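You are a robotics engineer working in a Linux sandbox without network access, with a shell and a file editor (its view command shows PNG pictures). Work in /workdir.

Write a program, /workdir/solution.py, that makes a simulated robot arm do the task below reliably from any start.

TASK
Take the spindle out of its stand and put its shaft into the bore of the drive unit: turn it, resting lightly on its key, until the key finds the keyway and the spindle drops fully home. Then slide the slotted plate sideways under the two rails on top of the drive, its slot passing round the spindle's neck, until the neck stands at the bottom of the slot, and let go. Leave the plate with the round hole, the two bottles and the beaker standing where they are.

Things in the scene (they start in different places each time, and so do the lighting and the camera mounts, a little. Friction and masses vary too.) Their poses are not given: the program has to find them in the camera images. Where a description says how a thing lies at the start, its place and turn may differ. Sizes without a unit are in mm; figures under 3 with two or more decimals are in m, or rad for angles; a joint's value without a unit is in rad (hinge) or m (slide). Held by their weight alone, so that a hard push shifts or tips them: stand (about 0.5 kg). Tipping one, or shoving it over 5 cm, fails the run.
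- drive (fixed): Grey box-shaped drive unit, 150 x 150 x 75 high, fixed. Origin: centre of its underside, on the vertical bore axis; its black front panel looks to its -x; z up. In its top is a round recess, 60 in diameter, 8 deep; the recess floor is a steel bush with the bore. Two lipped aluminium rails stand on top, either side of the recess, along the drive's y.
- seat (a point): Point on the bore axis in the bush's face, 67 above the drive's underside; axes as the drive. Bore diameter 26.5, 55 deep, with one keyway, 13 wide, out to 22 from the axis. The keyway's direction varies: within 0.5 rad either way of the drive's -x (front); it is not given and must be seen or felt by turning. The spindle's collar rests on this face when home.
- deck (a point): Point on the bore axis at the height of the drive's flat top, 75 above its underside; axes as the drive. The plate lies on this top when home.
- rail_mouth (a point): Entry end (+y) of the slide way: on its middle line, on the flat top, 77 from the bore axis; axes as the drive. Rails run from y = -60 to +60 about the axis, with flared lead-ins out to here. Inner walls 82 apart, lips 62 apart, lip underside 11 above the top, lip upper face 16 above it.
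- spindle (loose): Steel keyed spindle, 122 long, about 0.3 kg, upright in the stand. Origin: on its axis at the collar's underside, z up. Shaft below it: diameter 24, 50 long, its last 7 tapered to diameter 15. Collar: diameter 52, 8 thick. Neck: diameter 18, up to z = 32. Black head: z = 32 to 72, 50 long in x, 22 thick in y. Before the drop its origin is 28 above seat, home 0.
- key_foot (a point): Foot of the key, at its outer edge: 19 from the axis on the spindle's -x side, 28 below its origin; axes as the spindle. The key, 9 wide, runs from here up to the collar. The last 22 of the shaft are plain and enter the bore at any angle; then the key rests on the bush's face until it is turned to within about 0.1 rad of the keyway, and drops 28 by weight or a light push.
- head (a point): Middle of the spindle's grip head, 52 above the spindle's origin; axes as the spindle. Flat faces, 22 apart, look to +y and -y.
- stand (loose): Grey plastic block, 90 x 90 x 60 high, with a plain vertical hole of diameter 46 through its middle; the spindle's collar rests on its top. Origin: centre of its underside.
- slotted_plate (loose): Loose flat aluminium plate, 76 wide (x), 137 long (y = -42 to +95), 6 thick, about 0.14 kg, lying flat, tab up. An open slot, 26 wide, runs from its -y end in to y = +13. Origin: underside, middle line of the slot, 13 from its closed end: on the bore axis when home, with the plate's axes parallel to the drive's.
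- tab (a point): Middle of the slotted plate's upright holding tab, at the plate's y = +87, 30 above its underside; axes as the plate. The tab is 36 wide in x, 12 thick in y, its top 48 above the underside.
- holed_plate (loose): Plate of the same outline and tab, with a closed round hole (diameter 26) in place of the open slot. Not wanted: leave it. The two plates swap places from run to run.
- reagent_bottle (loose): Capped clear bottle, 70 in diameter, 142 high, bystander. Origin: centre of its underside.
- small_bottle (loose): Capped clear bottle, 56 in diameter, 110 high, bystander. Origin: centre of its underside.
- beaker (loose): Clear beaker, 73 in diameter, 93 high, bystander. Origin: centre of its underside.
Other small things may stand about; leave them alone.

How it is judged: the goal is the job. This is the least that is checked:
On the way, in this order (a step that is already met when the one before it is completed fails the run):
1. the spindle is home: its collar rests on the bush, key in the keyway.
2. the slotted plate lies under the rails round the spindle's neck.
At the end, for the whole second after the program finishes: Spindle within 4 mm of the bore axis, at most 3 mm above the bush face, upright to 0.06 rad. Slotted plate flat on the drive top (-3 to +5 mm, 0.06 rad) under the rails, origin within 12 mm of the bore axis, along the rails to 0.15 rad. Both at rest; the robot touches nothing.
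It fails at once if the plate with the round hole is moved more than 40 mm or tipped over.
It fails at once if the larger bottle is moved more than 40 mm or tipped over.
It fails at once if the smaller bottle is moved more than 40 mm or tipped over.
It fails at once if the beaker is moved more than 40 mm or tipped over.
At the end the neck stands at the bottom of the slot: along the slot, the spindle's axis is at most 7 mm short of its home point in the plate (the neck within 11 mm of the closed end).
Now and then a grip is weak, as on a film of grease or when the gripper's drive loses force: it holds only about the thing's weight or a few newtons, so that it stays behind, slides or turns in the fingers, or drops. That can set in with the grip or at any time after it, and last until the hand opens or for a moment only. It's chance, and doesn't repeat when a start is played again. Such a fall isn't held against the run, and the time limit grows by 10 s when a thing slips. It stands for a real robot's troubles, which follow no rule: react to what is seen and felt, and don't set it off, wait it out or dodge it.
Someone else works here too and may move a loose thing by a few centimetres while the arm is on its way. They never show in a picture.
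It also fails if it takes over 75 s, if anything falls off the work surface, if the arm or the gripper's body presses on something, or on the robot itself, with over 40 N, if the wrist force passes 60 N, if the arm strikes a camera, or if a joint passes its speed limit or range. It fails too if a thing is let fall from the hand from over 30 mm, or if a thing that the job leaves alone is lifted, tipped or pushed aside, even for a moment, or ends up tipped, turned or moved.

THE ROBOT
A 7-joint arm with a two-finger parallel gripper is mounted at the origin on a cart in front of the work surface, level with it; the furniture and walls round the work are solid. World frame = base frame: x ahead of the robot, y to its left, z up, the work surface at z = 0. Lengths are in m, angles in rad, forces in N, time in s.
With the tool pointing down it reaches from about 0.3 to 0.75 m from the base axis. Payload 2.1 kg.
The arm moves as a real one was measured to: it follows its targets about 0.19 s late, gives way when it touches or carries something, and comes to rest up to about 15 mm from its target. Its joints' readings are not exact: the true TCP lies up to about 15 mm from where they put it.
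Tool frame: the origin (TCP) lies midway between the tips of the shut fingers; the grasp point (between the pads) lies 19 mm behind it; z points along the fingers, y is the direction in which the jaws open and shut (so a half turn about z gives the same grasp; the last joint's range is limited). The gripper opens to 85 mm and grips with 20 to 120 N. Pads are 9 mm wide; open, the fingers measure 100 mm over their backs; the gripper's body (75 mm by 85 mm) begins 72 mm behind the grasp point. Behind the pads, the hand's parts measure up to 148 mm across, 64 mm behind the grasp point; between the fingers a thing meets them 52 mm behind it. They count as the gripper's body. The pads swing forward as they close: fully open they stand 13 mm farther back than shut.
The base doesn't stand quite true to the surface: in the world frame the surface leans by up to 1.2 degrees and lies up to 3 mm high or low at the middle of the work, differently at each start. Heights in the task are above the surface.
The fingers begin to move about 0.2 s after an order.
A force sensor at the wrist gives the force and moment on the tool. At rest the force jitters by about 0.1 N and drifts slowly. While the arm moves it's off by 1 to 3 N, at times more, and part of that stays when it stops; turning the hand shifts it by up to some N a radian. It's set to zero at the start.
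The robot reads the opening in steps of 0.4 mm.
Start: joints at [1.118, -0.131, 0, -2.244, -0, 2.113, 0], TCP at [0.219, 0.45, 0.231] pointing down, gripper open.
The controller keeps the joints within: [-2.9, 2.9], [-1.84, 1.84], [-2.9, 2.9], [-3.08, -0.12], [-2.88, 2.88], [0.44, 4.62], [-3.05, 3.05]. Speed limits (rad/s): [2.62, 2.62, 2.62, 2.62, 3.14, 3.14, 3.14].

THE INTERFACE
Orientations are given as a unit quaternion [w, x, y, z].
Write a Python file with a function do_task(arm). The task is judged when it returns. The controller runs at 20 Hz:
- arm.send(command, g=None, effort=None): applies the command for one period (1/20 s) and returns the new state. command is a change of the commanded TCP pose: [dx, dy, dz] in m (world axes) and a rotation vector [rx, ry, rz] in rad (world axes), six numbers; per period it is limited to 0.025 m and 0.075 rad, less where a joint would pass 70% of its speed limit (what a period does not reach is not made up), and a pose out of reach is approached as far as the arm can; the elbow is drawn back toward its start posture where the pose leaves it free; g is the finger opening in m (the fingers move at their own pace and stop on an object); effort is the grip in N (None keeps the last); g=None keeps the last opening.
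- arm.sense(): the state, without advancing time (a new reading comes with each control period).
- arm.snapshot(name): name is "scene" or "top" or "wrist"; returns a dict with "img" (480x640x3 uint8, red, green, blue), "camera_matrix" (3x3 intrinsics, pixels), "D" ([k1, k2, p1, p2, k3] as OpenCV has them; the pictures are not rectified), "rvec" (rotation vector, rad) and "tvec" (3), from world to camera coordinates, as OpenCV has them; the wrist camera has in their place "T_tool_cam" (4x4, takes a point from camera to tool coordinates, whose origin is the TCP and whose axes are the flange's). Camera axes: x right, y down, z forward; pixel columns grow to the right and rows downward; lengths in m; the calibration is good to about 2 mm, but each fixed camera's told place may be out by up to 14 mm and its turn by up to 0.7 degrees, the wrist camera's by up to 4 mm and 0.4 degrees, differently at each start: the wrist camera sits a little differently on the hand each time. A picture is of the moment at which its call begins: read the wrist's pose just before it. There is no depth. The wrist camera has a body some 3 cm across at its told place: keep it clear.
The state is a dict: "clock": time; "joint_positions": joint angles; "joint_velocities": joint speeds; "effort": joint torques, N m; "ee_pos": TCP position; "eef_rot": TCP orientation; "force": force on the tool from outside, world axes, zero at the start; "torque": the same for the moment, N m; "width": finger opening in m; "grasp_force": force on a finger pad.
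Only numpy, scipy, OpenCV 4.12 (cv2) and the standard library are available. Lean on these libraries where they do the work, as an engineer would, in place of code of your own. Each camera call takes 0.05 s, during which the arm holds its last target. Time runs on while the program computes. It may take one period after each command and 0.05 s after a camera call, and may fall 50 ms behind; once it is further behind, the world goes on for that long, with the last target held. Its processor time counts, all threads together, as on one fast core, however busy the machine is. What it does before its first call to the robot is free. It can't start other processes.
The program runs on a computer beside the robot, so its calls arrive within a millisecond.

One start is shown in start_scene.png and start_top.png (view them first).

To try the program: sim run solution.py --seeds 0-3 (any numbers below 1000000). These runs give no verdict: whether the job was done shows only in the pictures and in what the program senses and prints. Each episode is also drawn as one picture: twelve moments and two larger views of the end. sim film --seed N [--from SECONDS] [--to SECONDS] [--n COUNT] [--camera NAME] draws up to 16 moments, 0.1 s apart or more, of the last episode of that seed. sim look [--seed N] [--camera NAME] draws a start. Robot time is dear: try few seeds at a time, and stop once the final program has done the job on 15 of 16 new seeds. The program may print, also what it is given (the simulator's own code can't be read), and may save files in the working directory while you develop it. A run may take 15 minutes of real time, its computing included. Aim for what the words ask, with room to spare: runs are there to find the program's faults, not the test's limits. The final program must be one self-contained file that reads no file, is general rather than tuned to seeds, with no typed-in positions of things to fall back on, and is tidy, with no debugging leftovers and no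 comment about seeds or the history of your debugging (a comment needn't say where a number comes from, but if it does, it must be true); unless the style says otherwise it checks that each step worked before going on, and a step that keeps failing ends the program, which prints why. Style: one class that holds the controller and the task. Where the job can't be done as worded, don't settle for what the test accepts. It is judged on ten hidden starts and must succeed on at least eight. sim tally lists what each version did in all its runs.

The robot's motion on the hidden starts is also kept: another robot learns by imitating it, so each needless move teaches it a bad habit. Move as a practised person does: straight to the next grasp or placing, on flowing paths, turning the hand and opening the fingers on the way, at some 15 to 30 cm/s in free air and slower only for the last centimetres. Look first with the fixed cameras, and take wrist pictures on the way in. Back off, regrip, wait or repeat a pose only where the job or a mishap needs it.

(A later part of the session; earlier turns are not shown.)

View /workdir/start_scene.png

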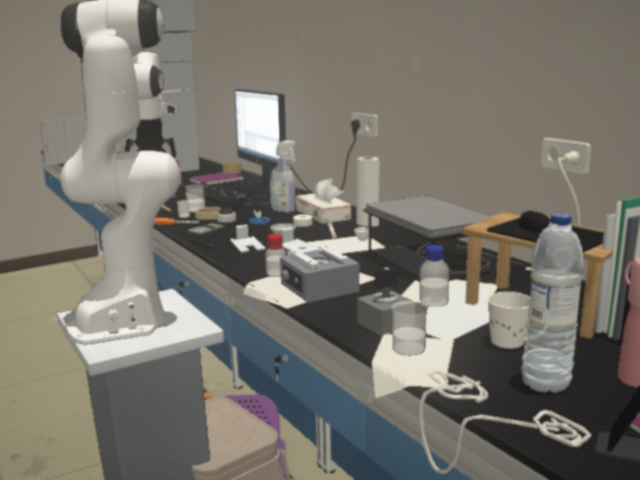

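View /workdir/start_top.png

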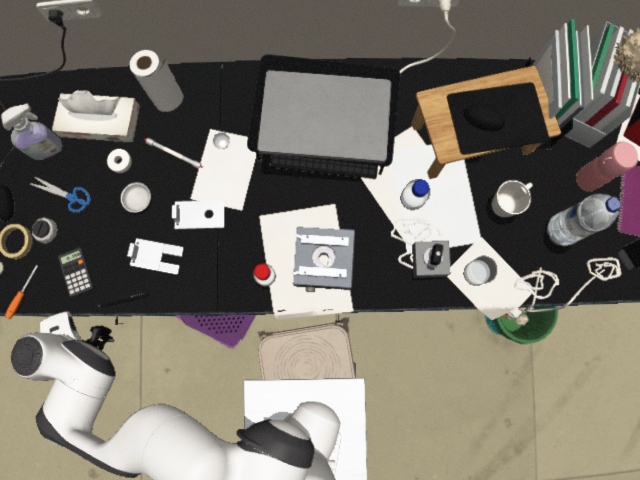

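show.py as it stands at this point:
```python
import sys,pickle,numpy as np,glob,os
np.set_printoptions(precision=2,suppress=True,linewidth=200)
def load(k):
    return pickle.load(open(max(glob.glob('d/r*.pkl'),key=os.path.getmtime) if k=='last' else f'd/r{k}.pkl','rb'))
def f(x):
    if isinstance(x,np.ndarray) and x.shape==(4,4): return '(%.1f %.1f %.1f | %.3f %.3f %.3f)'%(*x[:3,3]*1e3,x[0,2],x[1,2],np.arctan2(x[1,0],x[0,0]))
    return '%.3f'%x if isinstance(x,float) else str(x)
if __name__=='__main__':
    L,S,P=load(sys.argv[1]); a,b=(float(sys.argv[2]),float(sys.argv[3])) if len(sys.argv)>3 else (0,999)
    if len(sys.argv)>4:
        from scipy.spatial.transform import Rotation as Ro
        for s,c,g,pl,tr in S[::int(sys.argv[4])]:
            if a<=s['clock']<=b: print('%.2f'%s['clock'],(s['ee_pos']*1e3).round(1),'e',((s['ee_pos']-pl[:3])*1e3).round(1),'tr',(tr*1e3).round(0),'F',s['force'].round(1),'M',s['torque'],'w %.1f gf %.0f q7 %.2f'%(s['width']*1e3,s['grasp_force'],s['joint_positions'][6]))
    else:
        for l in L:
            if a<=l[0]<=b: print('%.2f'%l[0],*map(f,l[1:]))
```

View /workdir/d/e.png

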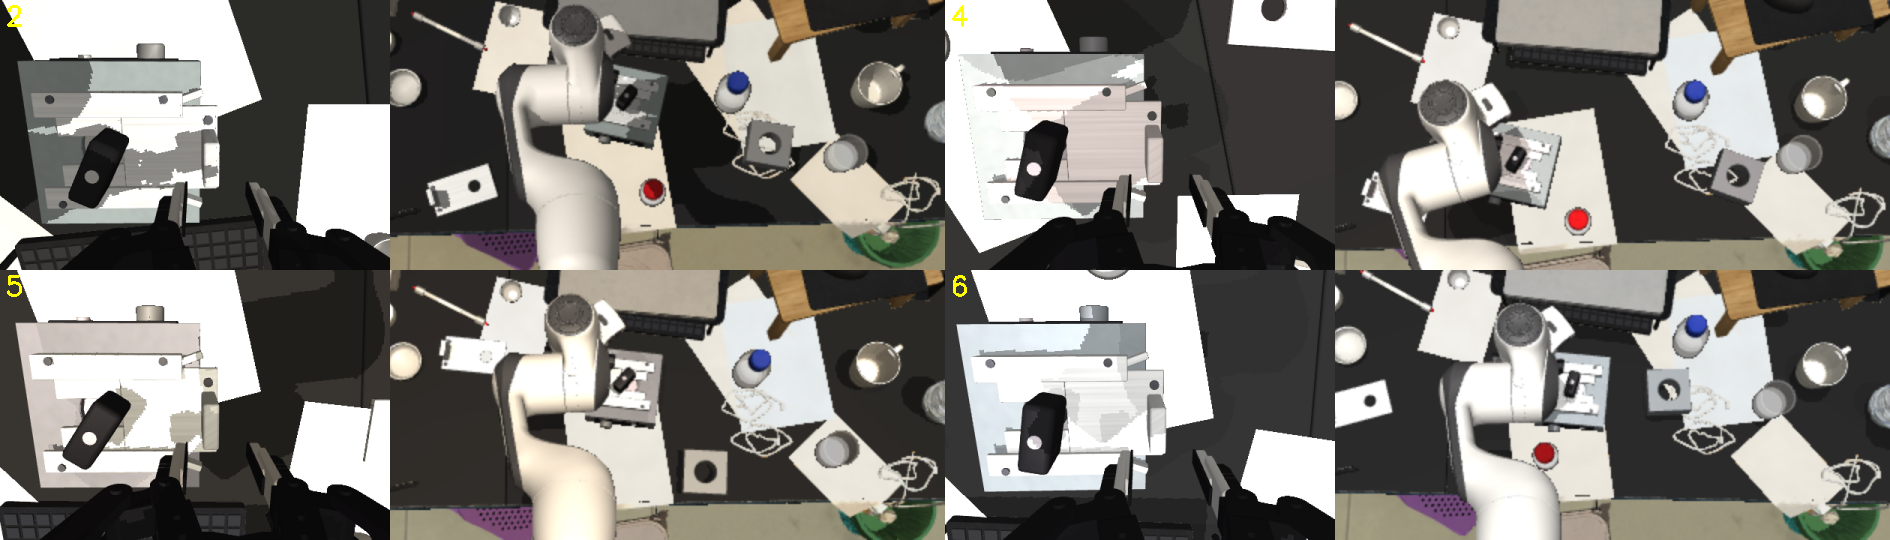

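```bash
cd /workdir; cat > pl.py <<'E'
import sys,cv2,numpy as np
from show import load
rows=[]
for k in sys.argv[1:]:
    L,S,P=load(k);t=np.array([s[0]['clock'] for s in S]);p=np.array([s[0]['ee_pos'] for s in S]);q=np.array([s[0]['joint_positions'][6] for s in S])
    v=np.linalg.norm(np.gradient(p,t,axis=0),axis=1);F=np.array([s[0]['force'] for s in S]);w=np.array([s[0]['width'] for s in S])
    im=np.full((330,1900,3),255,'u1');X=t*55
    for g in range(0,35): cv2.line(im,(g*55,0),(g*55,330),(230,230,230));cv2.putText(im,str(g),(g*55,325),0,.4,(0,0,0))
    for g in range(4): cv2.line(im,(0,310-g*80),(1900,310-g*80),(200,200,200))
    for y,c in((v*800,(0,0,255)),(p[:,2]*800,(255,0,0)),(np.linalg.norm(F,axis=1)*8,(0,160,0)),(w*800,(0,0,0)),(q*40+160,(200,0,200))): cv2.polylines(im,[np.c_[X,310-y].astype('i4')],False,c,1,cv2.LINE_AA)
    cv2.putText(im,k,(5,15),0,.5,(0,0,0));rows.append(im)
cv2.imwrite('d/p.png',np.vstack(rows))
E
python3 pl.py -0.0198 -0.0266 -0.0302 -0.0654; python3 show.py -0.0266 | awk '!/ins|slide|miss|land/ || NR%4==0'; python3 show.py -0.0302 10 40| awk '!/ins|slide|miss|land/ || NR%4==0'
```

View /workdir/d/p.png

```text
0.00 mount (2.1 -0.8 -3.7 | 0.000 -0.000 0.002) 0.969
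2.25 drive (505.5 67.4 11.1 | -0.005 0.010 -0.255) 0.969 0.452
2.95 drive (501.9 63.1 10.5 | -0.005 0.011 -0.255) 0.782 0.477
4.25 spindle (460.7 -393.3 71.3 | -0.001 0.017 -0.566) 0.737
4.40 spindle (460.6 -394.0 69.5 | 0.001 0.018 -0.565) 0.811
4.85 spindle (460.7 -393.8 68.9 | 0.006 0.022 -0.536) 0.888
5.90 griperr (2.7 -1.4 3.5 | 0.001 -0.011 0.002)
5.90 held (0.4 0.5 0.7 | 0.004 0.002 0.001) 0.811 68.615 20.299
6.40 held (0.1 -0.1 -0.4 | 0.002 0.002 -0.003) 0.881 68.385 20.299
6.40 drive (501.9 63.1 10.5 | -0.005 0.011 -0.255) 0.000 0.000
6.80 held (-0.1 -0.2 0.1 | 0.002 0.002 -0.002) 0.881 68.379 20.299
6.80 drive (501.9 63.1 10.5 | -0.005 0.011 -0.255) 0.000 0.000
7.20 held (-0.1 -0.2 0.0 | 0.002 0.002 -0.000) 0.869 68.345 20.299
7.20 drive (501.9 63.1 10.5 | -0.005 0.011 -0.255) 0.000 0.000
7.60 held (-0.1 -0.2 0.1 | 0.002 0.002 -0.003) 0.881 68.447 20.299
7.60 drive (497.7 57.6 10.4 | -0.005 0.011 -0.254) 0.976 0.118
8.00 held (-0.1 -0.2 0.1 | 0.002 0.002 -0.002) 0.881 68.526 20.299
8.00 drive (501.3 60.8 8.1 | -0.005 0.011 -0.252) 0.903 0.722
8.40 held (-0.2 -0.2 0.3 | 0.002 0.002 -0.000) 0.857 68.535 20.299
8.40 drive (503.3 61.9 7.4 | -0.005 0.011 -0.250) 0.984 0.756
8.80 held (0.0 -0.1 -0.0 | 0.001 0.001 -0.001) 0.881 68.350 20.299
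8.80 drive (503.6 62.0 8.0 | -0.005 0.011 -0.250) 0.983 0.700
9.00 keyway -0.320 [0.52 0.4  0.5  0.79 1.87 2.06 1.41 0.78 0.7  0.62 0.48 0.46 0.4  0.46 0.33 0.48 0.52 0.29 0.29 0.35 0.45]
9.05 ins (-0.8 -1.8 138.2 | -0.001 -0.005 -0.313) [-1.4  -0.75  0.25] [-0.03 -0.03 -0.01] False
9.25 ins (-0.3 2.0 124.9 | 0.007 -0.008 -0.332) [ 0.19 -1.02 -0.78] [-0.02 -0.04  0.01] False
9.30 held (0.1 -0.1 -0.1 | 0.001 0.001 -0.001) 0.845 68.473 20.299
9.30 drive (503.3 62.7 8.1 | -0.004 0.011 -0.249) 0.982 0.668
9.40 ins (0.5 3.0 118.1 | 0.004 -0.012 -0.332) [-0.78 -0.43 -0.45] [ 0.   -0.04 -0.  ] False
9.60 ins (-0.1 1.9 111.6 | 0.003 -0.008 -0.327) [-0.66 -0.66  0.17] [-0.03  0.   -0.  ] False
9.80 ins (0.1 0.2 102.8 | -0.000 -0.004 -0.323) [-0.05 -1.56  0.56] [-0.02 -0.02  0.01] False
9.80 held (0.1 -0.2 -0.1 | 0.001 0.001 -0.001) 0.857 68.423 20.299
9.80 drive (503.1 63.4 8.2 | -0.004 0.012 -0.248) 0.977 0.641
9.95 ins (0.3 -0.8 94.8 | 0.001 -0.003 -0.324) [-0.55 -1.48 -0.33] [ 0.04 -0.04  0.01] False
10.15 ins (0.8 -0.8 86.2 | 0.001 -0.002 -0.323) [-1.1  -0.66 -0.05] [ 0.08 -0.   -0.  ] False
10.30 held (-0.1 -0.1 0.1 | 0.002 0.000 0.002) 0.857 68.459 20.299
10.30 drive (502.9 64.1 8.2 | -0.004 0.012 -0.247) 0.948 0.618
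10.50 ins (0.7 -0.9 70.8 | 0.001 -0.003 -0.320) [-1.14 -0.78 -0.69] [ 0.15 -0.01 -0.01] False
10.70 ins (1.0 -0.7 65.6 | 0.001 -0.003 -0.320) [-0.67 -0.19 -0.21] [0.23 0.08 0.01] False
10.80 held (-0.2 -0.1 0.3 | 0.002 0.000 0.002) 0.786 69.050 20.299
10.80 drive (502.7 64.5 8.2 | -0.004 0.012 -0.247) 0.905 0.624
10.85 held (-0.2 -0.1 0.3 | 0.002 0.000 0.002) 0.786 69.047 20.299
10.85 drive (502.7 64.4 8.2 | -0.004 0.012 -0.247) 0.910 0.624
11.15 grip 0.000 0.000
11.55 drive (502.8 64.4 8.2 | -0.004 0.013 -0.246) 0.884 0.740
12.25 drive (503.5 63.2 8.4 | -0.004 0.013 -0.248) 0.951 0.785
12.95 drive (504.1 64.6 8.8 | -0.005 0.013 -0.249) 0.950 0.878
13.65 drive (503.6 65.8 8.8 | -0.005 0.013 -0.249) 0.915 0.584
14.05 plate (615.9 336.0 5.6 | -0.004 0.010 2.953) 0.826
14.45 plate (615.2 335.6 5.3 | -0.004 0.010 2.952) 0.917
14.85 plate (614.8 334.8 5.3 | -0.005 0.008 2.951) 0.955
15.25 plate (614.2 334.9 5.5 | -0.006 0.007 2.952) 0.933
15.70 plate (613.2 336.0 5.7 | -0.006 0.007 2.954) 0.853
16.70 griperr (-0.5 -0.2 2.0 | -0.002 -0.001 -0.002)
16.70 held (1.0 0.3 0.8 | -0.000 0.001 0.003) 0.839 70.204 9.958
17.20 held (0.0 -0.0 -0.0 | -0.000 0.001 -0.000) 0.843 70.282 9.958
17.20 drive (503.6 65.8 8.8 | -0.005 0.013 -0.249) 0.000 0.000
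17.60 held (-0.1 0.0 -0.0 | 0.000 0.001 -0.000) 0.830 70.322 9.958
17.60 drive (503.6 65.8 8.8 | -0.005 0.013 -0.249) 0.000 0.041
18.00 held (-0.1 0.0 0.0 | -0.001 0.001 -0.001) 0.881 70.239 9.958
18.00 drive (502.0 66.1 8.9 | -0.005 0.013 -0.250) 0.941 0.196
18.40 held (-0.1 0.0 -0.1 | 0.001 0.001 -0.000) 0.950 70.223 9.958
18.40 drive (502.7 66.9 8.9 | -0.005 0.013 -0.251) 0.927 0.115
18.80 held (0.1 0.1 -0.4 | -0.002 0.000 0.001) 0.912 70.226 9.958
18.80 drive (502.7 66.9 8.9 | -0.005 0.013 -0.251) 0.000 0.047
19.20 held (-0.0 0.1 -0.3 | -0.001 0.000 0.001) 0.830 70.222 9.958
19.20 drive (504.7 66.6 9.1 | -0.005 0.013 -0.250) 0.940 0.185
19.60 held (-0.2 -0.1 0.1 | -0.001 0.000 -0.000) 0.899 70.223 9.958
19.60 drive (505.0 66.1 9.4 | -0.005 0.013 -0.251) 0.908 0.217
20.00 held (-0.2 -0.1 -0.1 | -0.001 0.000 -0.001) 0.906 70.229 9.958
20.00 drive (505.1 65.3 9.7 | -0.005 0.013 -0.251) 0.947 0.217
20.40 held (-0.2 -0.1 -0.1 | -0.001 0.000 -0.000) 0.919 70.226 9.958
20.40 drive (504.9 65.3 9.8 | -0.005 0.013 -0.251) 0.986 0.200
20.80 held (-0.2 -0.1 0.0 | -0.001 0.000 -0.000) 0.919 70.221 9.958
20.80 drive (504.7 65.9 10.0 | -0.005 0.013 -0.251) 0.917 0.173
21.20 held (-0.2 -0.1 -0.0 | -0.001 0.000 -0.000) 0.906 70.219 9.958
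21.20 drive (504.7 65.8 10.0 | -0.005 0.013 -0.250) 0.943 0.153
21.60 held (-0.2 -0.1 0.0 | -0.001 0.000 -0.000) 0.906 70.218 9.958
21.60 drive (504.7 65.9 10.0 | -0.005 0.013 -0.250) 0.936 0.135
21.80 land (-1.6 69.3 9.1 | -0.000 -0.018 -0.003) [0.12 0.18 0.24] [ 0.01 -0.01  0.  ]
22.00 land (-1.3 68.5 7.2 | 0.002 -0.015 -0.001) [0.52 0.44 0.26] [ 0.01 -0.03 -0.02]
22.10 held (-0.2 -0.1 0.0 | -0.001 0.000 0.000) 0.900 70.214 9.958
22.10 drive (504.8 65.8 9.8 | -0.005 0.013 -0.250) 0.956 0.130
22.35 land (-0.3 67.9 0.1 | 0.003 -0.012 0.002) [ 0.88  0.36 -0.6 ] [ 0.02  0.   -0.02]
22.55 slide (0.8 110.3 -0.9 | 0.000 -0.012 0.005) [-0.09  0.21  3.13] [-0.42  0.05 -0.06]
22.70 held (-0.3 -0.2 0.4 | -0.002 0.001 -0.001) 0.875 70.534 9.958
22.70 drive (504.7 65.8 9.7 | -0.005 0.013 -0.249) 0.953 0.123
22.90 slide (5.2 104.4 -0.0 | -0.002 -0.010 -0.006) [-0.37 -0.    1.46] [-0.15 -0.02 -0.04]
23.10 slide (4.4 101.9 0.3 | -0.002 -0.014 -0.009) [-0.93  3.82  2.53] [ 0.76  0.34 -0.07]
23.20 held (0.2 -0.1 0.0 | -0.001 0.000 0.005) 0.906 70.529 9.958
23.20 drive (504.6 65.4 9.5 | -0.005 0.013 -0.249) 0.947 0.163
23.20 jam 1.000
23.90 held (-0.1 -0.2 0.3 | -0.002 0.001 0.002) 0.925 70.362 9.958
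23.90 drive (504.8 65.7 9.5 | -0.005 0.013 -0.249) 0.936 0.135
24.15 slide (3.7 107.6 0.2 | -0.004 -0.014 0.004) [0.4  0.53 1.41] [-0.08  0.   -0.01]
24.35 slide (5.7 102.2 -0.2 | -0.002 -0.011 -0.005) [-0.27  0.96  1.81] [ 0.01  0.15 -0.08]
24.50 held (-0.1 -0.1 0.2 | -0.002 0.001 0.001) 0.912 70.623 9.958
24.50 drive (504.7 65.3 9.5 | -0.005 0.013 -0.249) 0.911 0.160
24.60 held (1.0 0.0 -0.3 | -0.002 -0.000 0.012) 0.919 70.572 9.958
24.60 drive (504.7 65.3 9.5 | -0.005 0.013 -0.249) 0.945 0.158
24.60 jam 1.000
25.30 held (-0.1 -0.2 0.1 | -0.001 0.001 0.000) 0.899 70.273 9.958
25.30 drive (504.8 65.7 9.5 | -0.006 0.013 -0.249) 0.976 0.118
25.55 slide (-0.0 105.6 0.4 | 0.001 -0.011 0.000) [ 0.17 -0.12  0.14] [-0.03  0.   -0.02]
25.75 slide (2.6 101.1 0.1 | 0.001 -0.010 -0.007) [0.58 0.18 0.1 ] [ 0.04 -0.   -0.01]
25.90 held (-0.7 -0.3 0.5 | -0.002 0.001 -0.006) 0.935 70.810 9.958
25.90 drive (504.8 65.6 9.5 | -0.006 0.013 -0.249) 0.897 0.194
26.10 slide (2.7 78.1 0.2 | 0.009 -0.001 -0.019) [0.68 0.93 1.69] [-0.04  0.02 -0.04]
26.30 slide (2.6 57.0 0.1 | 0.011 -0.000 -0.011) [0.06 0.85 0.82] [ 0.02 -0.   -0.03]
26.50 slide (2.0 35.5 0.0 | 0.005 -0.004 -0.009) [-0.77 -0.14  0.4 ] [ 0.    0.   -0.02]
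26.50 held (-0.1 -0.1 -0.1 | -0.002 0.000 0.000) 0.901 70.226 9.958
26.50 drive (504.3 65.7 9.4 | -0.005 0.013 -0.249) 0.980 0.284
26.65 slide (2.6 21.2 -0.3 | 0.003 -0.006 -0.002) [ 0.83  0.22 -0.03] [-0.02 -0.01 -0.  ]
26.85 slide (1.9 9.2 0.8 | 0.002 -0.008 -0.001) [ 0.93 -0.07 -0.2 ] [-0.   -0.01 -0.  ]
27.05 slide (1.6 1.7 1.4 | 0.000 -0.010 0.000) [0.49 0.78 0.01] [ 0.02 -0.01 -0.  ]
27.10 held (-0.0 -0.1 -0.2 | -0.001 0.000 0.000) 0.947 70.175 9.958
27.10 drive (503.9 65.6 9.2 | -0.005 0.013 -0.248) 0.935 0.318
27.20 slide (1.8 -4.1 1.4 | 0.002 -0.010 -0.000) [-0.14  0.38 -0.24] [ 0.01 -0.02 -0.01]
27.40 slide (2.5 -5.8 2.0 | -0.005 -0.014 0.001) [ 0.49  3.63 -0.21] [ 1.02  0.07 -0.06]
27.40 held (-0.3 -0.0 -0.3 | -0.001 -0.000 -0.003) 0.961 70.151 9.958
27.40 drive (503.8 65.6 9.0 | -0.005 0.013 -0.248) 0.960 0.371
28.50 drive (504.4 64.1 9.2 | -0.005 0.013 -0.249) 0.816 0.815
28.50 plate (504.3 59.8 83.5 | -0.013 0.005 -0.244) 0.949
28.50 final (1.5 -5.1 -0.8 | -0.005 -0.010 0.005) True
10.08 held (-0.2 -0.2 0.3 | 0.000 0.001 0.005) 0.854 68.876 20.299
10.08 drive (582.6 -38.0 5.4 | -0.008 0.003 -0.130) 0.940 0.538
10.33 ins (1.5 -1.2 92.8 | -0.001 -0.003 -0.123) [-0.62  0.51  2.44] [ 0.1   0.28 -0.01] 0.025
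10.53 ins (1.5 -1.0 92.8 | -0.001 -0.003 -0.110) [-0.3   0.93  2.2 ] [ 0.15  0.19 -0.03] 0.025
10.58 held (-0.1 -0.2 0.2 | -0.000 0.001 0.006) 0.866 68.829 20.299
10.58 drive (582.6 -38.1 5.4 | -0.008 0.003 -0.130) 0.951 0.544
10.68 ins (1.5 -0.8 92.7 | -0.002 -0.003 -0.060) [-0.87  1.14  1.79] [ 0.18  0.14 -0.  ] 0.025
10.88 ins (1.4 -0.3 92.7 | -0.002 -0.003 0.025) [-0.52  0.03  2.59] [ 0.11  0.09 -0.03] 0.025
11.08 ins (1.3 1.2 92.7 | -0.002 -0.004 0.128) [0.15 1.28 3.48] [ 0.09  0.18 -0.  ] 0.025
11.08 held (-0.0 -0.1 -0.2 | 0.001 0.001 0.003) 0.841 68.848 20.299
11.08 drive (582.5 -37.7 5.4 | -0.008 0.003 -0.131) 0.951 0.548
11.23 ins (1.4 1.3 92.3 | -0.001 -0.004 0.183) [0.01 0.39 2.57] [ 0.09  0.14 -0.  ] 0.025
11.43 ins (1.3 1.3 92.3 | -0.001 -0.005 0.263) [-1.15  0.26  3.37] [0.03 0.17 0.01] 0.025
11.58 held (-0.0 -0.1 -0.1 | 0.001 0.001 0.003) 0.902 68.873 20.299
11.58 drive (582.5 -37.4 5.3 | -0.008 0.003 -0.131) 0.956 0.604
11.78 ins (1.3 1.1 92.5 | -0.001 -0.005 0.404) [-1.15  0.37  2.34] [ 0.11  0.16 -0.01] 0.025
11.98 ins (1.2 0.8 92.5 | -0.001 -0.003 0.492) [-0.27  0.92  1.82] [ 0.1   0.13 -0.  ] 0.025
12.08 held (-0.1 -0.1 -0.1 | 0.000 0.001 0.005) 0.890 68.778 20.299
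12.08 drive (582.4 -37.1 5.3 | -0.008 0.002 -0.131) 0.915 0.628
12.33 ins (1.1 -0.7 92.5 | -0.001 -0.003 0.590) [-0.69  0.85  2.77] [0.09 0.14 0.02] 0.025
12.53 ins (1.1 -0.8 92.5 | -0.001 -0.002 0.551) [0.03 0.1  2.22] [0.   0.05 0.04] 0.025
12.58 held (-0.0 -0.1 -0.1 | 0.000 0.001 0.004) 0.890 68.788 20.299
12.58 drive (582.4 -37.1 5.3 | -0.008 0.002 -0.131) 0.948 0.625
12.68 ins (1.2 -0.9 92.4 | -0.001 -0.002 0.488) [-0.62  0.65  3.11] [0.26 0.14 0.04] 0.025
12.88 ins (1.2 -1.1 92.4 | -0.000 -0.002 0.404) [-0.49  1.66  3.71] [ 0.5   0.14 -0.01] 0.025
13.08 ins (1.3 -1.2 92.4 | 0.000 0.000 0.306) [0.04 2.02 4.81] [0.49 0.12 0.02] 0.025
13.08 held (-0.0 -0.1 -0.1 | 0.000 0.001 0.004) 0.890 69.038 20.299
13.08 drive (582.4 -37.5 5.3 | -0.009 0.002 -0.131) 0.955 0.592
13.23 ins (1.2 -1.1 92.4 | 0.001 0.001 0.250) [-0.53  1.92  4.35] [0.52 0.11 0.01] 0.025
13.43 ins (1.0 -1.4 92.5 | 0.001 0.003 0.170) [0.58 2.16 3.77] [ 0.66 -0.07  0.02] 0.025
13.58 held (0.1 -0.1 -0.2 | 0.000 0.001 0.003) 0.854 68.881 20.299
13.58 drive (582.6 -37.8 5.4 | -0.009 0.002 -0.131) 0.956 0.539
13.78 ins (0.8 -1.2 92.2 | 0.002 0.005 0.028) [0.71 2.34 2.96] [ 0.84 -0.19 -0.01] 0.025
13.98 ins (0.8 -1.3 92.2 | 0.002 0.006 -0.060) [1.04 2.31 2.33] [ 0.78 -0.17  0.  ] 0.025
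14.08 held (0.1 -0.1 -0.2 | 0.000 0.001 0.002) 0.854 68.791 20.299
14.08 drive (582.6 -38.1 5.4 | -0.009 0.002 -0.131) 0.967 0.533
14.33 ins (0.8 -1.3 92.2 | 0.002 0.008 -0.197) [0.93 1.89 2.64] [ 0.59 -0.17 -0.01] 0.025
14.53 ins (0.7 -1.6 92.2 | 0.003 0.005 -0.288) [0.21 1.77 2.37] [ 0.52 -0.18 -0.02] 0.025
14.58 held (0.0 -0.1 -0.2 | 0.000 0.000 0.002) 0.854 68.760 20.299
14.58 drive (582.6 -38.4 5.5 | -0.009 0.002 -0.130) 0.952 0.609
14.68 ins (0.5 -1.4 92.1 | 0.004 0.004 -0.350) [0.73 1.25 1.96] [ 0.46 -0.22 -0.02] 0.025
14.88 ins (-0.2 -1.1 91.5 | 0.006 0.002 -0.422) [1.64 1.01 0.37] [ 0.45 -0.66 -0.03] 0.025
15.08 ins (-0.8 -1.0 90.4 | 0.008 0.002 -0.512) [3.77 2.19 0.22] [ 0.39 -1.26 -0.05] 0.025
15.08 held (0.3 -0.1 -0.3 | -0.003 0.001 0.004) 0.866 68.666 20.299
15.08 drive (582.4 -38.6 5.4 | -0.009 0.002 -0.130) 0.945 0.638
15.23 ins (-0.5 -0.8 89.3 | 0.006 0.004 -0.556) [3.37 0.87 1.1 ] [ 0.37 -1.38 -0.05] 0.025
15.43 ins (-0.4 -0.5 86.3 | 0.008 0.004 -0.555) [3.4  1.26 1.11] [ 0.35 -1.16 -0.06] False
15.58 held (0.2 -0.1 -0.4 | -0.002 0.000 0.004) 0.854 68.705 20.299
15.58 drive (582.4 -38.5 5.3 | -0.009 0.002 -0.130) 0.910 0.656
15.78 ins (0.1 -0.5 67.9 | 0.015 0.003 -0.557) [2.74 0.87 0.17] [ 0.38 -0.93 -0.04] False
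15.88 keyway 0.000 [0. 0. 0. 0. 0. 0. 0. 0. 0. 0. 0. 0. 0. 0. 0. 0. 0. 0. 0. 0. 0.]
15.98 ins (0.4 -0.5 64.4 | 0.016 0.003 -0.558) [ 0.32 -0.35  4.03] [ 0.07 -0.27 -0.02] False
16.08 held (0.1 -0.0 -0.2 | -0.000 -0.001 0.005) 0.841 69.024 20.299
16.08 drive (582.4 -38.1 5.3 | -0.010 0.002 -0.130) 0.860 0.671
16.13 held (0.0 0.0 -0.2 | -0.000 -0.001 0.007) 0.854 69.024 20.299
16.13 drive (582.4 -38.0 5.3 | -0.010 0.002 -0.130) 0.859 0.668
16.43 grip 0.000 0.000
16.83 drive (582.6 -38.2 5.4 | -0.010 0.002 -0.130) 0.818 0.759
17.53 drive (582.9 -39.4 5.5 | -0.010 0.002 -0.131) 0.941 0.797
18.23 drive (583.3 -37.4 6.1 | -0.011 0.002 -0.132) 0.912 0.737
18.93 drive (582.7 -35.7 7.1 | -0.011 0.001 -0.132) 0.941 0.648
19.33 plate (466.6 252.5 5.3 | -0.007 0.002 2.816) 0.644
19.73 plate (466.0 252.9 4.8 | -0.008 0.001 2.817) 0.920
20.13 plate (466.3 252.5 7.6 | -0.010 -0.002 2.819) 0.947
20.53 plate (465.5 253.6 8.2 | -0.013 -0.004 2.820) 0.946
20.98 plate (464.8 254.7 8.4 | -0.015 -0.009 2.822) 0.884
21.98 griperr (-0.1 0.5 2.2 | 0.000 0.001 -0.002)
21.98 held (0.7 0.3 0.1 | -0.000 0.001 -0.000) 0.863 70.017 9.575
22.48 held (-0.0 0.0 -0.2 | -0.000 0.001 -0.001) 0.919 69.817 9.575
22.48 drive (582.7 -35.7 7.1 | -0.011 0.001 -0.132) 0.000 0.000
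22.88 held (-0.2 0.0 -0.1 | -0.000 0.000 -0.001) 0.844 69.960 9.575
22.88 drive (582.7 -35.7 7.1 | -0.011 0.001 -0.132) 0.000 0.020
23.28 held (-0.2 0.1 -0.4 | -0.002 -0.000 -0.001) 0.844 69.886 9.575
23.28 drive (582.7 -35.7 7.1 | -0.011 0.001 -0.132) 0.000 0.017
23.68 held (-0.1 0.1 -0.5 | -0.002 -0.001 -0.000) 0.875 69.898 9.575
23.68 drive (582.7 -35.7 7.1 | -0.011 0.001 -0.132) 0.000 0.025
24.08 held (-0.3 0.0 -0.4 | -0.000 -0.000 -0.001) 0.838 69.899 9.575
24.08 drive (583.2 -34.4 7.2 | -0.011 0.001 -0.131) 0.806 0.157
24.48 held (-0.3 -0.0 -0.3 | 0.000 0.001 -0.002) 0.875 69.899 9.575
24.48 drive (583.8 -35.1 7.6 | -0.011 0.001 -0.131) 0.920 0.281
24.88 held (-0.3 -0.1 -0.3 | 0.001 0.001 -0.002) 0.887 69.902 9.575
24.88 drive (584.1 -35.9 7.9 | -0.011 0.001 -0.132) 0.940 0.239
25.28 held (-0.3 -0.1 -0.3 | 0.000 0.000 -0.002) 0.894 69.899 9.575
25.28 drive (584.2 -36.4 8.1 | -0.012 0.001 -0.132) 0.921 0.217
25.63 land (-4.9 67.2 17.8 | 0.019 -0.001 -0.010) [ 0.12  0.1  -1.21] [0.02 0.03 0.01]
25.78 held (-0.3 -0.1 -0.3 | 0.001 0.000 -0.001) 0.869 69.884 9.575
25.78 drive (584.1 -36.3 7.8 | -0.012 0.001 -0.132) 0.918 0.175
25.98 land (0.8 68.8 5.6 | 0.005 -0.007 -0.010) [ 0.15 -0.2  -0.37] [-0.03 -0.02  0.01]
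26.18 land (-0.3 68.9 1.4 | 0.005 -0.010 -0.011) [-0.04  0.03  0.09] [-0.01 -0.01  0.01]
26.38 slide (0.6 111.4 -1.0 | 0.001 -0.014 -0.011) [-0.39 -0.4   3.58] [-0.65 -0.02 -0.01]
26.38 held (-0.7 -0.4 0.4 | -0.002 0.003 -0.006) 0.869 70.772 9.575
26.38 drive (584.0 -36.1 7.5 | -0.012 0.001 -0.132) 0.846 0.112
26.53 slide (0.9 110.4 0.5 | -0.002 -0.014 -0.017) [-0.72  0.39  2.41] [-0.3   0.09 -0.02]
26.73 slide (3.2 105.3 0.6 | -0.002 -0.015 -0.012) [-0.61  1.17  2.21] [-0.17  0.01  0.01]
26.93 slide (2.8 101.0 1.3 | -0.000 -0.019 -0.005) [-1.17  5.05  1.89] [1.21 0.21 0.04]
26.98 held (0.6 -0.0 -0.3 | 0.001 0.000 0.007) 0.887 70.380 9.575
26.98 drive (583.9 -36.7 7.4 | -0.012 0.001 -0.132) 0.898 0.169
27.03 held (0.7 0.0 -0.4 | 0.001 0.000 0.009) 0.907 70.456 9.575
27.03 drive (583.9 -36.9 7.4 | -0.012 0.001 -0.132) 0.864 0.169
27.03 jam 1.000
27.73 held (-0.3 -0.2 0.0 | 0.001 0.001 -0.001) 0.874 70.126 9.575
27.73 drive (584.0 -36.2 7.3 | -0.012 0.001 -0.132) 0.925 0.115
27.93 slide (0.4 107.1 0.4 | -0.006 -0.017 0.002) [-0.64 -0.36  1.29] [-0.33  0.21 -0.03]
28.13 slide (0.8 103.9 0.4 | -0.005 -0.015 -0.002) [-0.93  0.64  1.51] [-0.09  0.1   0.01]
28.33 slide (2.8 92.3 0.2 | -0.002 -0.011 -0.013) [-0.51  0.96 -0.67] [-0.02  0.01 -0.  ]
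28.33 held (-0.2 -0.2 -0.2 | -0.001 0.001 -0.001) 0.914 70.054 9.575
28.33 drive (583.9 -36.3 7.4 | -0.012 0.001 -0.132) 0.909 0.189
28.48 slide (5.4 80.6 -0.9 | -0.001 -0.009 -0.015) [-0.44  0.53  3.92] [-0.12  0.44 -0.13]
28.68 slide (3.9 65.6 -0.6 | 0.005 -0.008 -0.010) [-2.82  1.58  2.57] [ 0.1   0.49 -0.13]
28.88 slide (2.9 41.4 -0.5 | 0.012 -0.004 -0.003) [-1.04  0.37  0.61] [0.   0.03 0.  ]
28.93 held (-0.1 -0.1 -0.3 | -0.003 0.001 -0.003) 0.908 69.995 9.575
28.93 drive (583.7 -36.5 7.0 | -0.012 0.001 -0.132) 0.962 0.291
29.03 slide (2.4 23.4 -0.4 | 0.013 -0.003 -0.004) [-0.77 -0.83  0.07] [-0.02 -0.02  0.02]
29.23 slide (1.3 9.7 -0.4 | 0.007 -0.005 -0.002) [-1.12 -1.11 -0.87] [-0.06 -0.01  0.03]
29.43 slide (0.0 3.1 0.7 | 0.002 -0.007 0.000) [-0.4  -0.48 -1.  ] [-0.01  0.02  0.02]
29.53 held (-0.4 -0.0 -0.3 | -0.001 0.000 -0.005) 0.948 69.878 9.575
29.53 drive (583.4 -36.6 6.6 | -0.012 0.001 -0.131) 0.962 0.312
29.78 slide (0.0 -6.1 3.6 | -0.002 -0.009 -0.000) [-0.36  2.69 -1.39] [ 0.97 -0.01 -0.  ]
29.83 held (-0.4 -0.0 -0.4 | -0.001 -0.000 -0.006) 0.886 69.915 9.575
29.83 drive (583.4 -36.7 6.4 | -0.012 0.001 -0.130) 0.931 0.382
30.93 drive (583.5 -37.8 6.4 | -0.012 0.001 -0.132) 0.839 0.821
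30.93 plate (581.7 -42.9 80.4 | -0.016 -0.006 -0.121) 0.930
30.93 final (-0.3 -5.2 -1.0 | -0.003 -0.007 0.011) True
```

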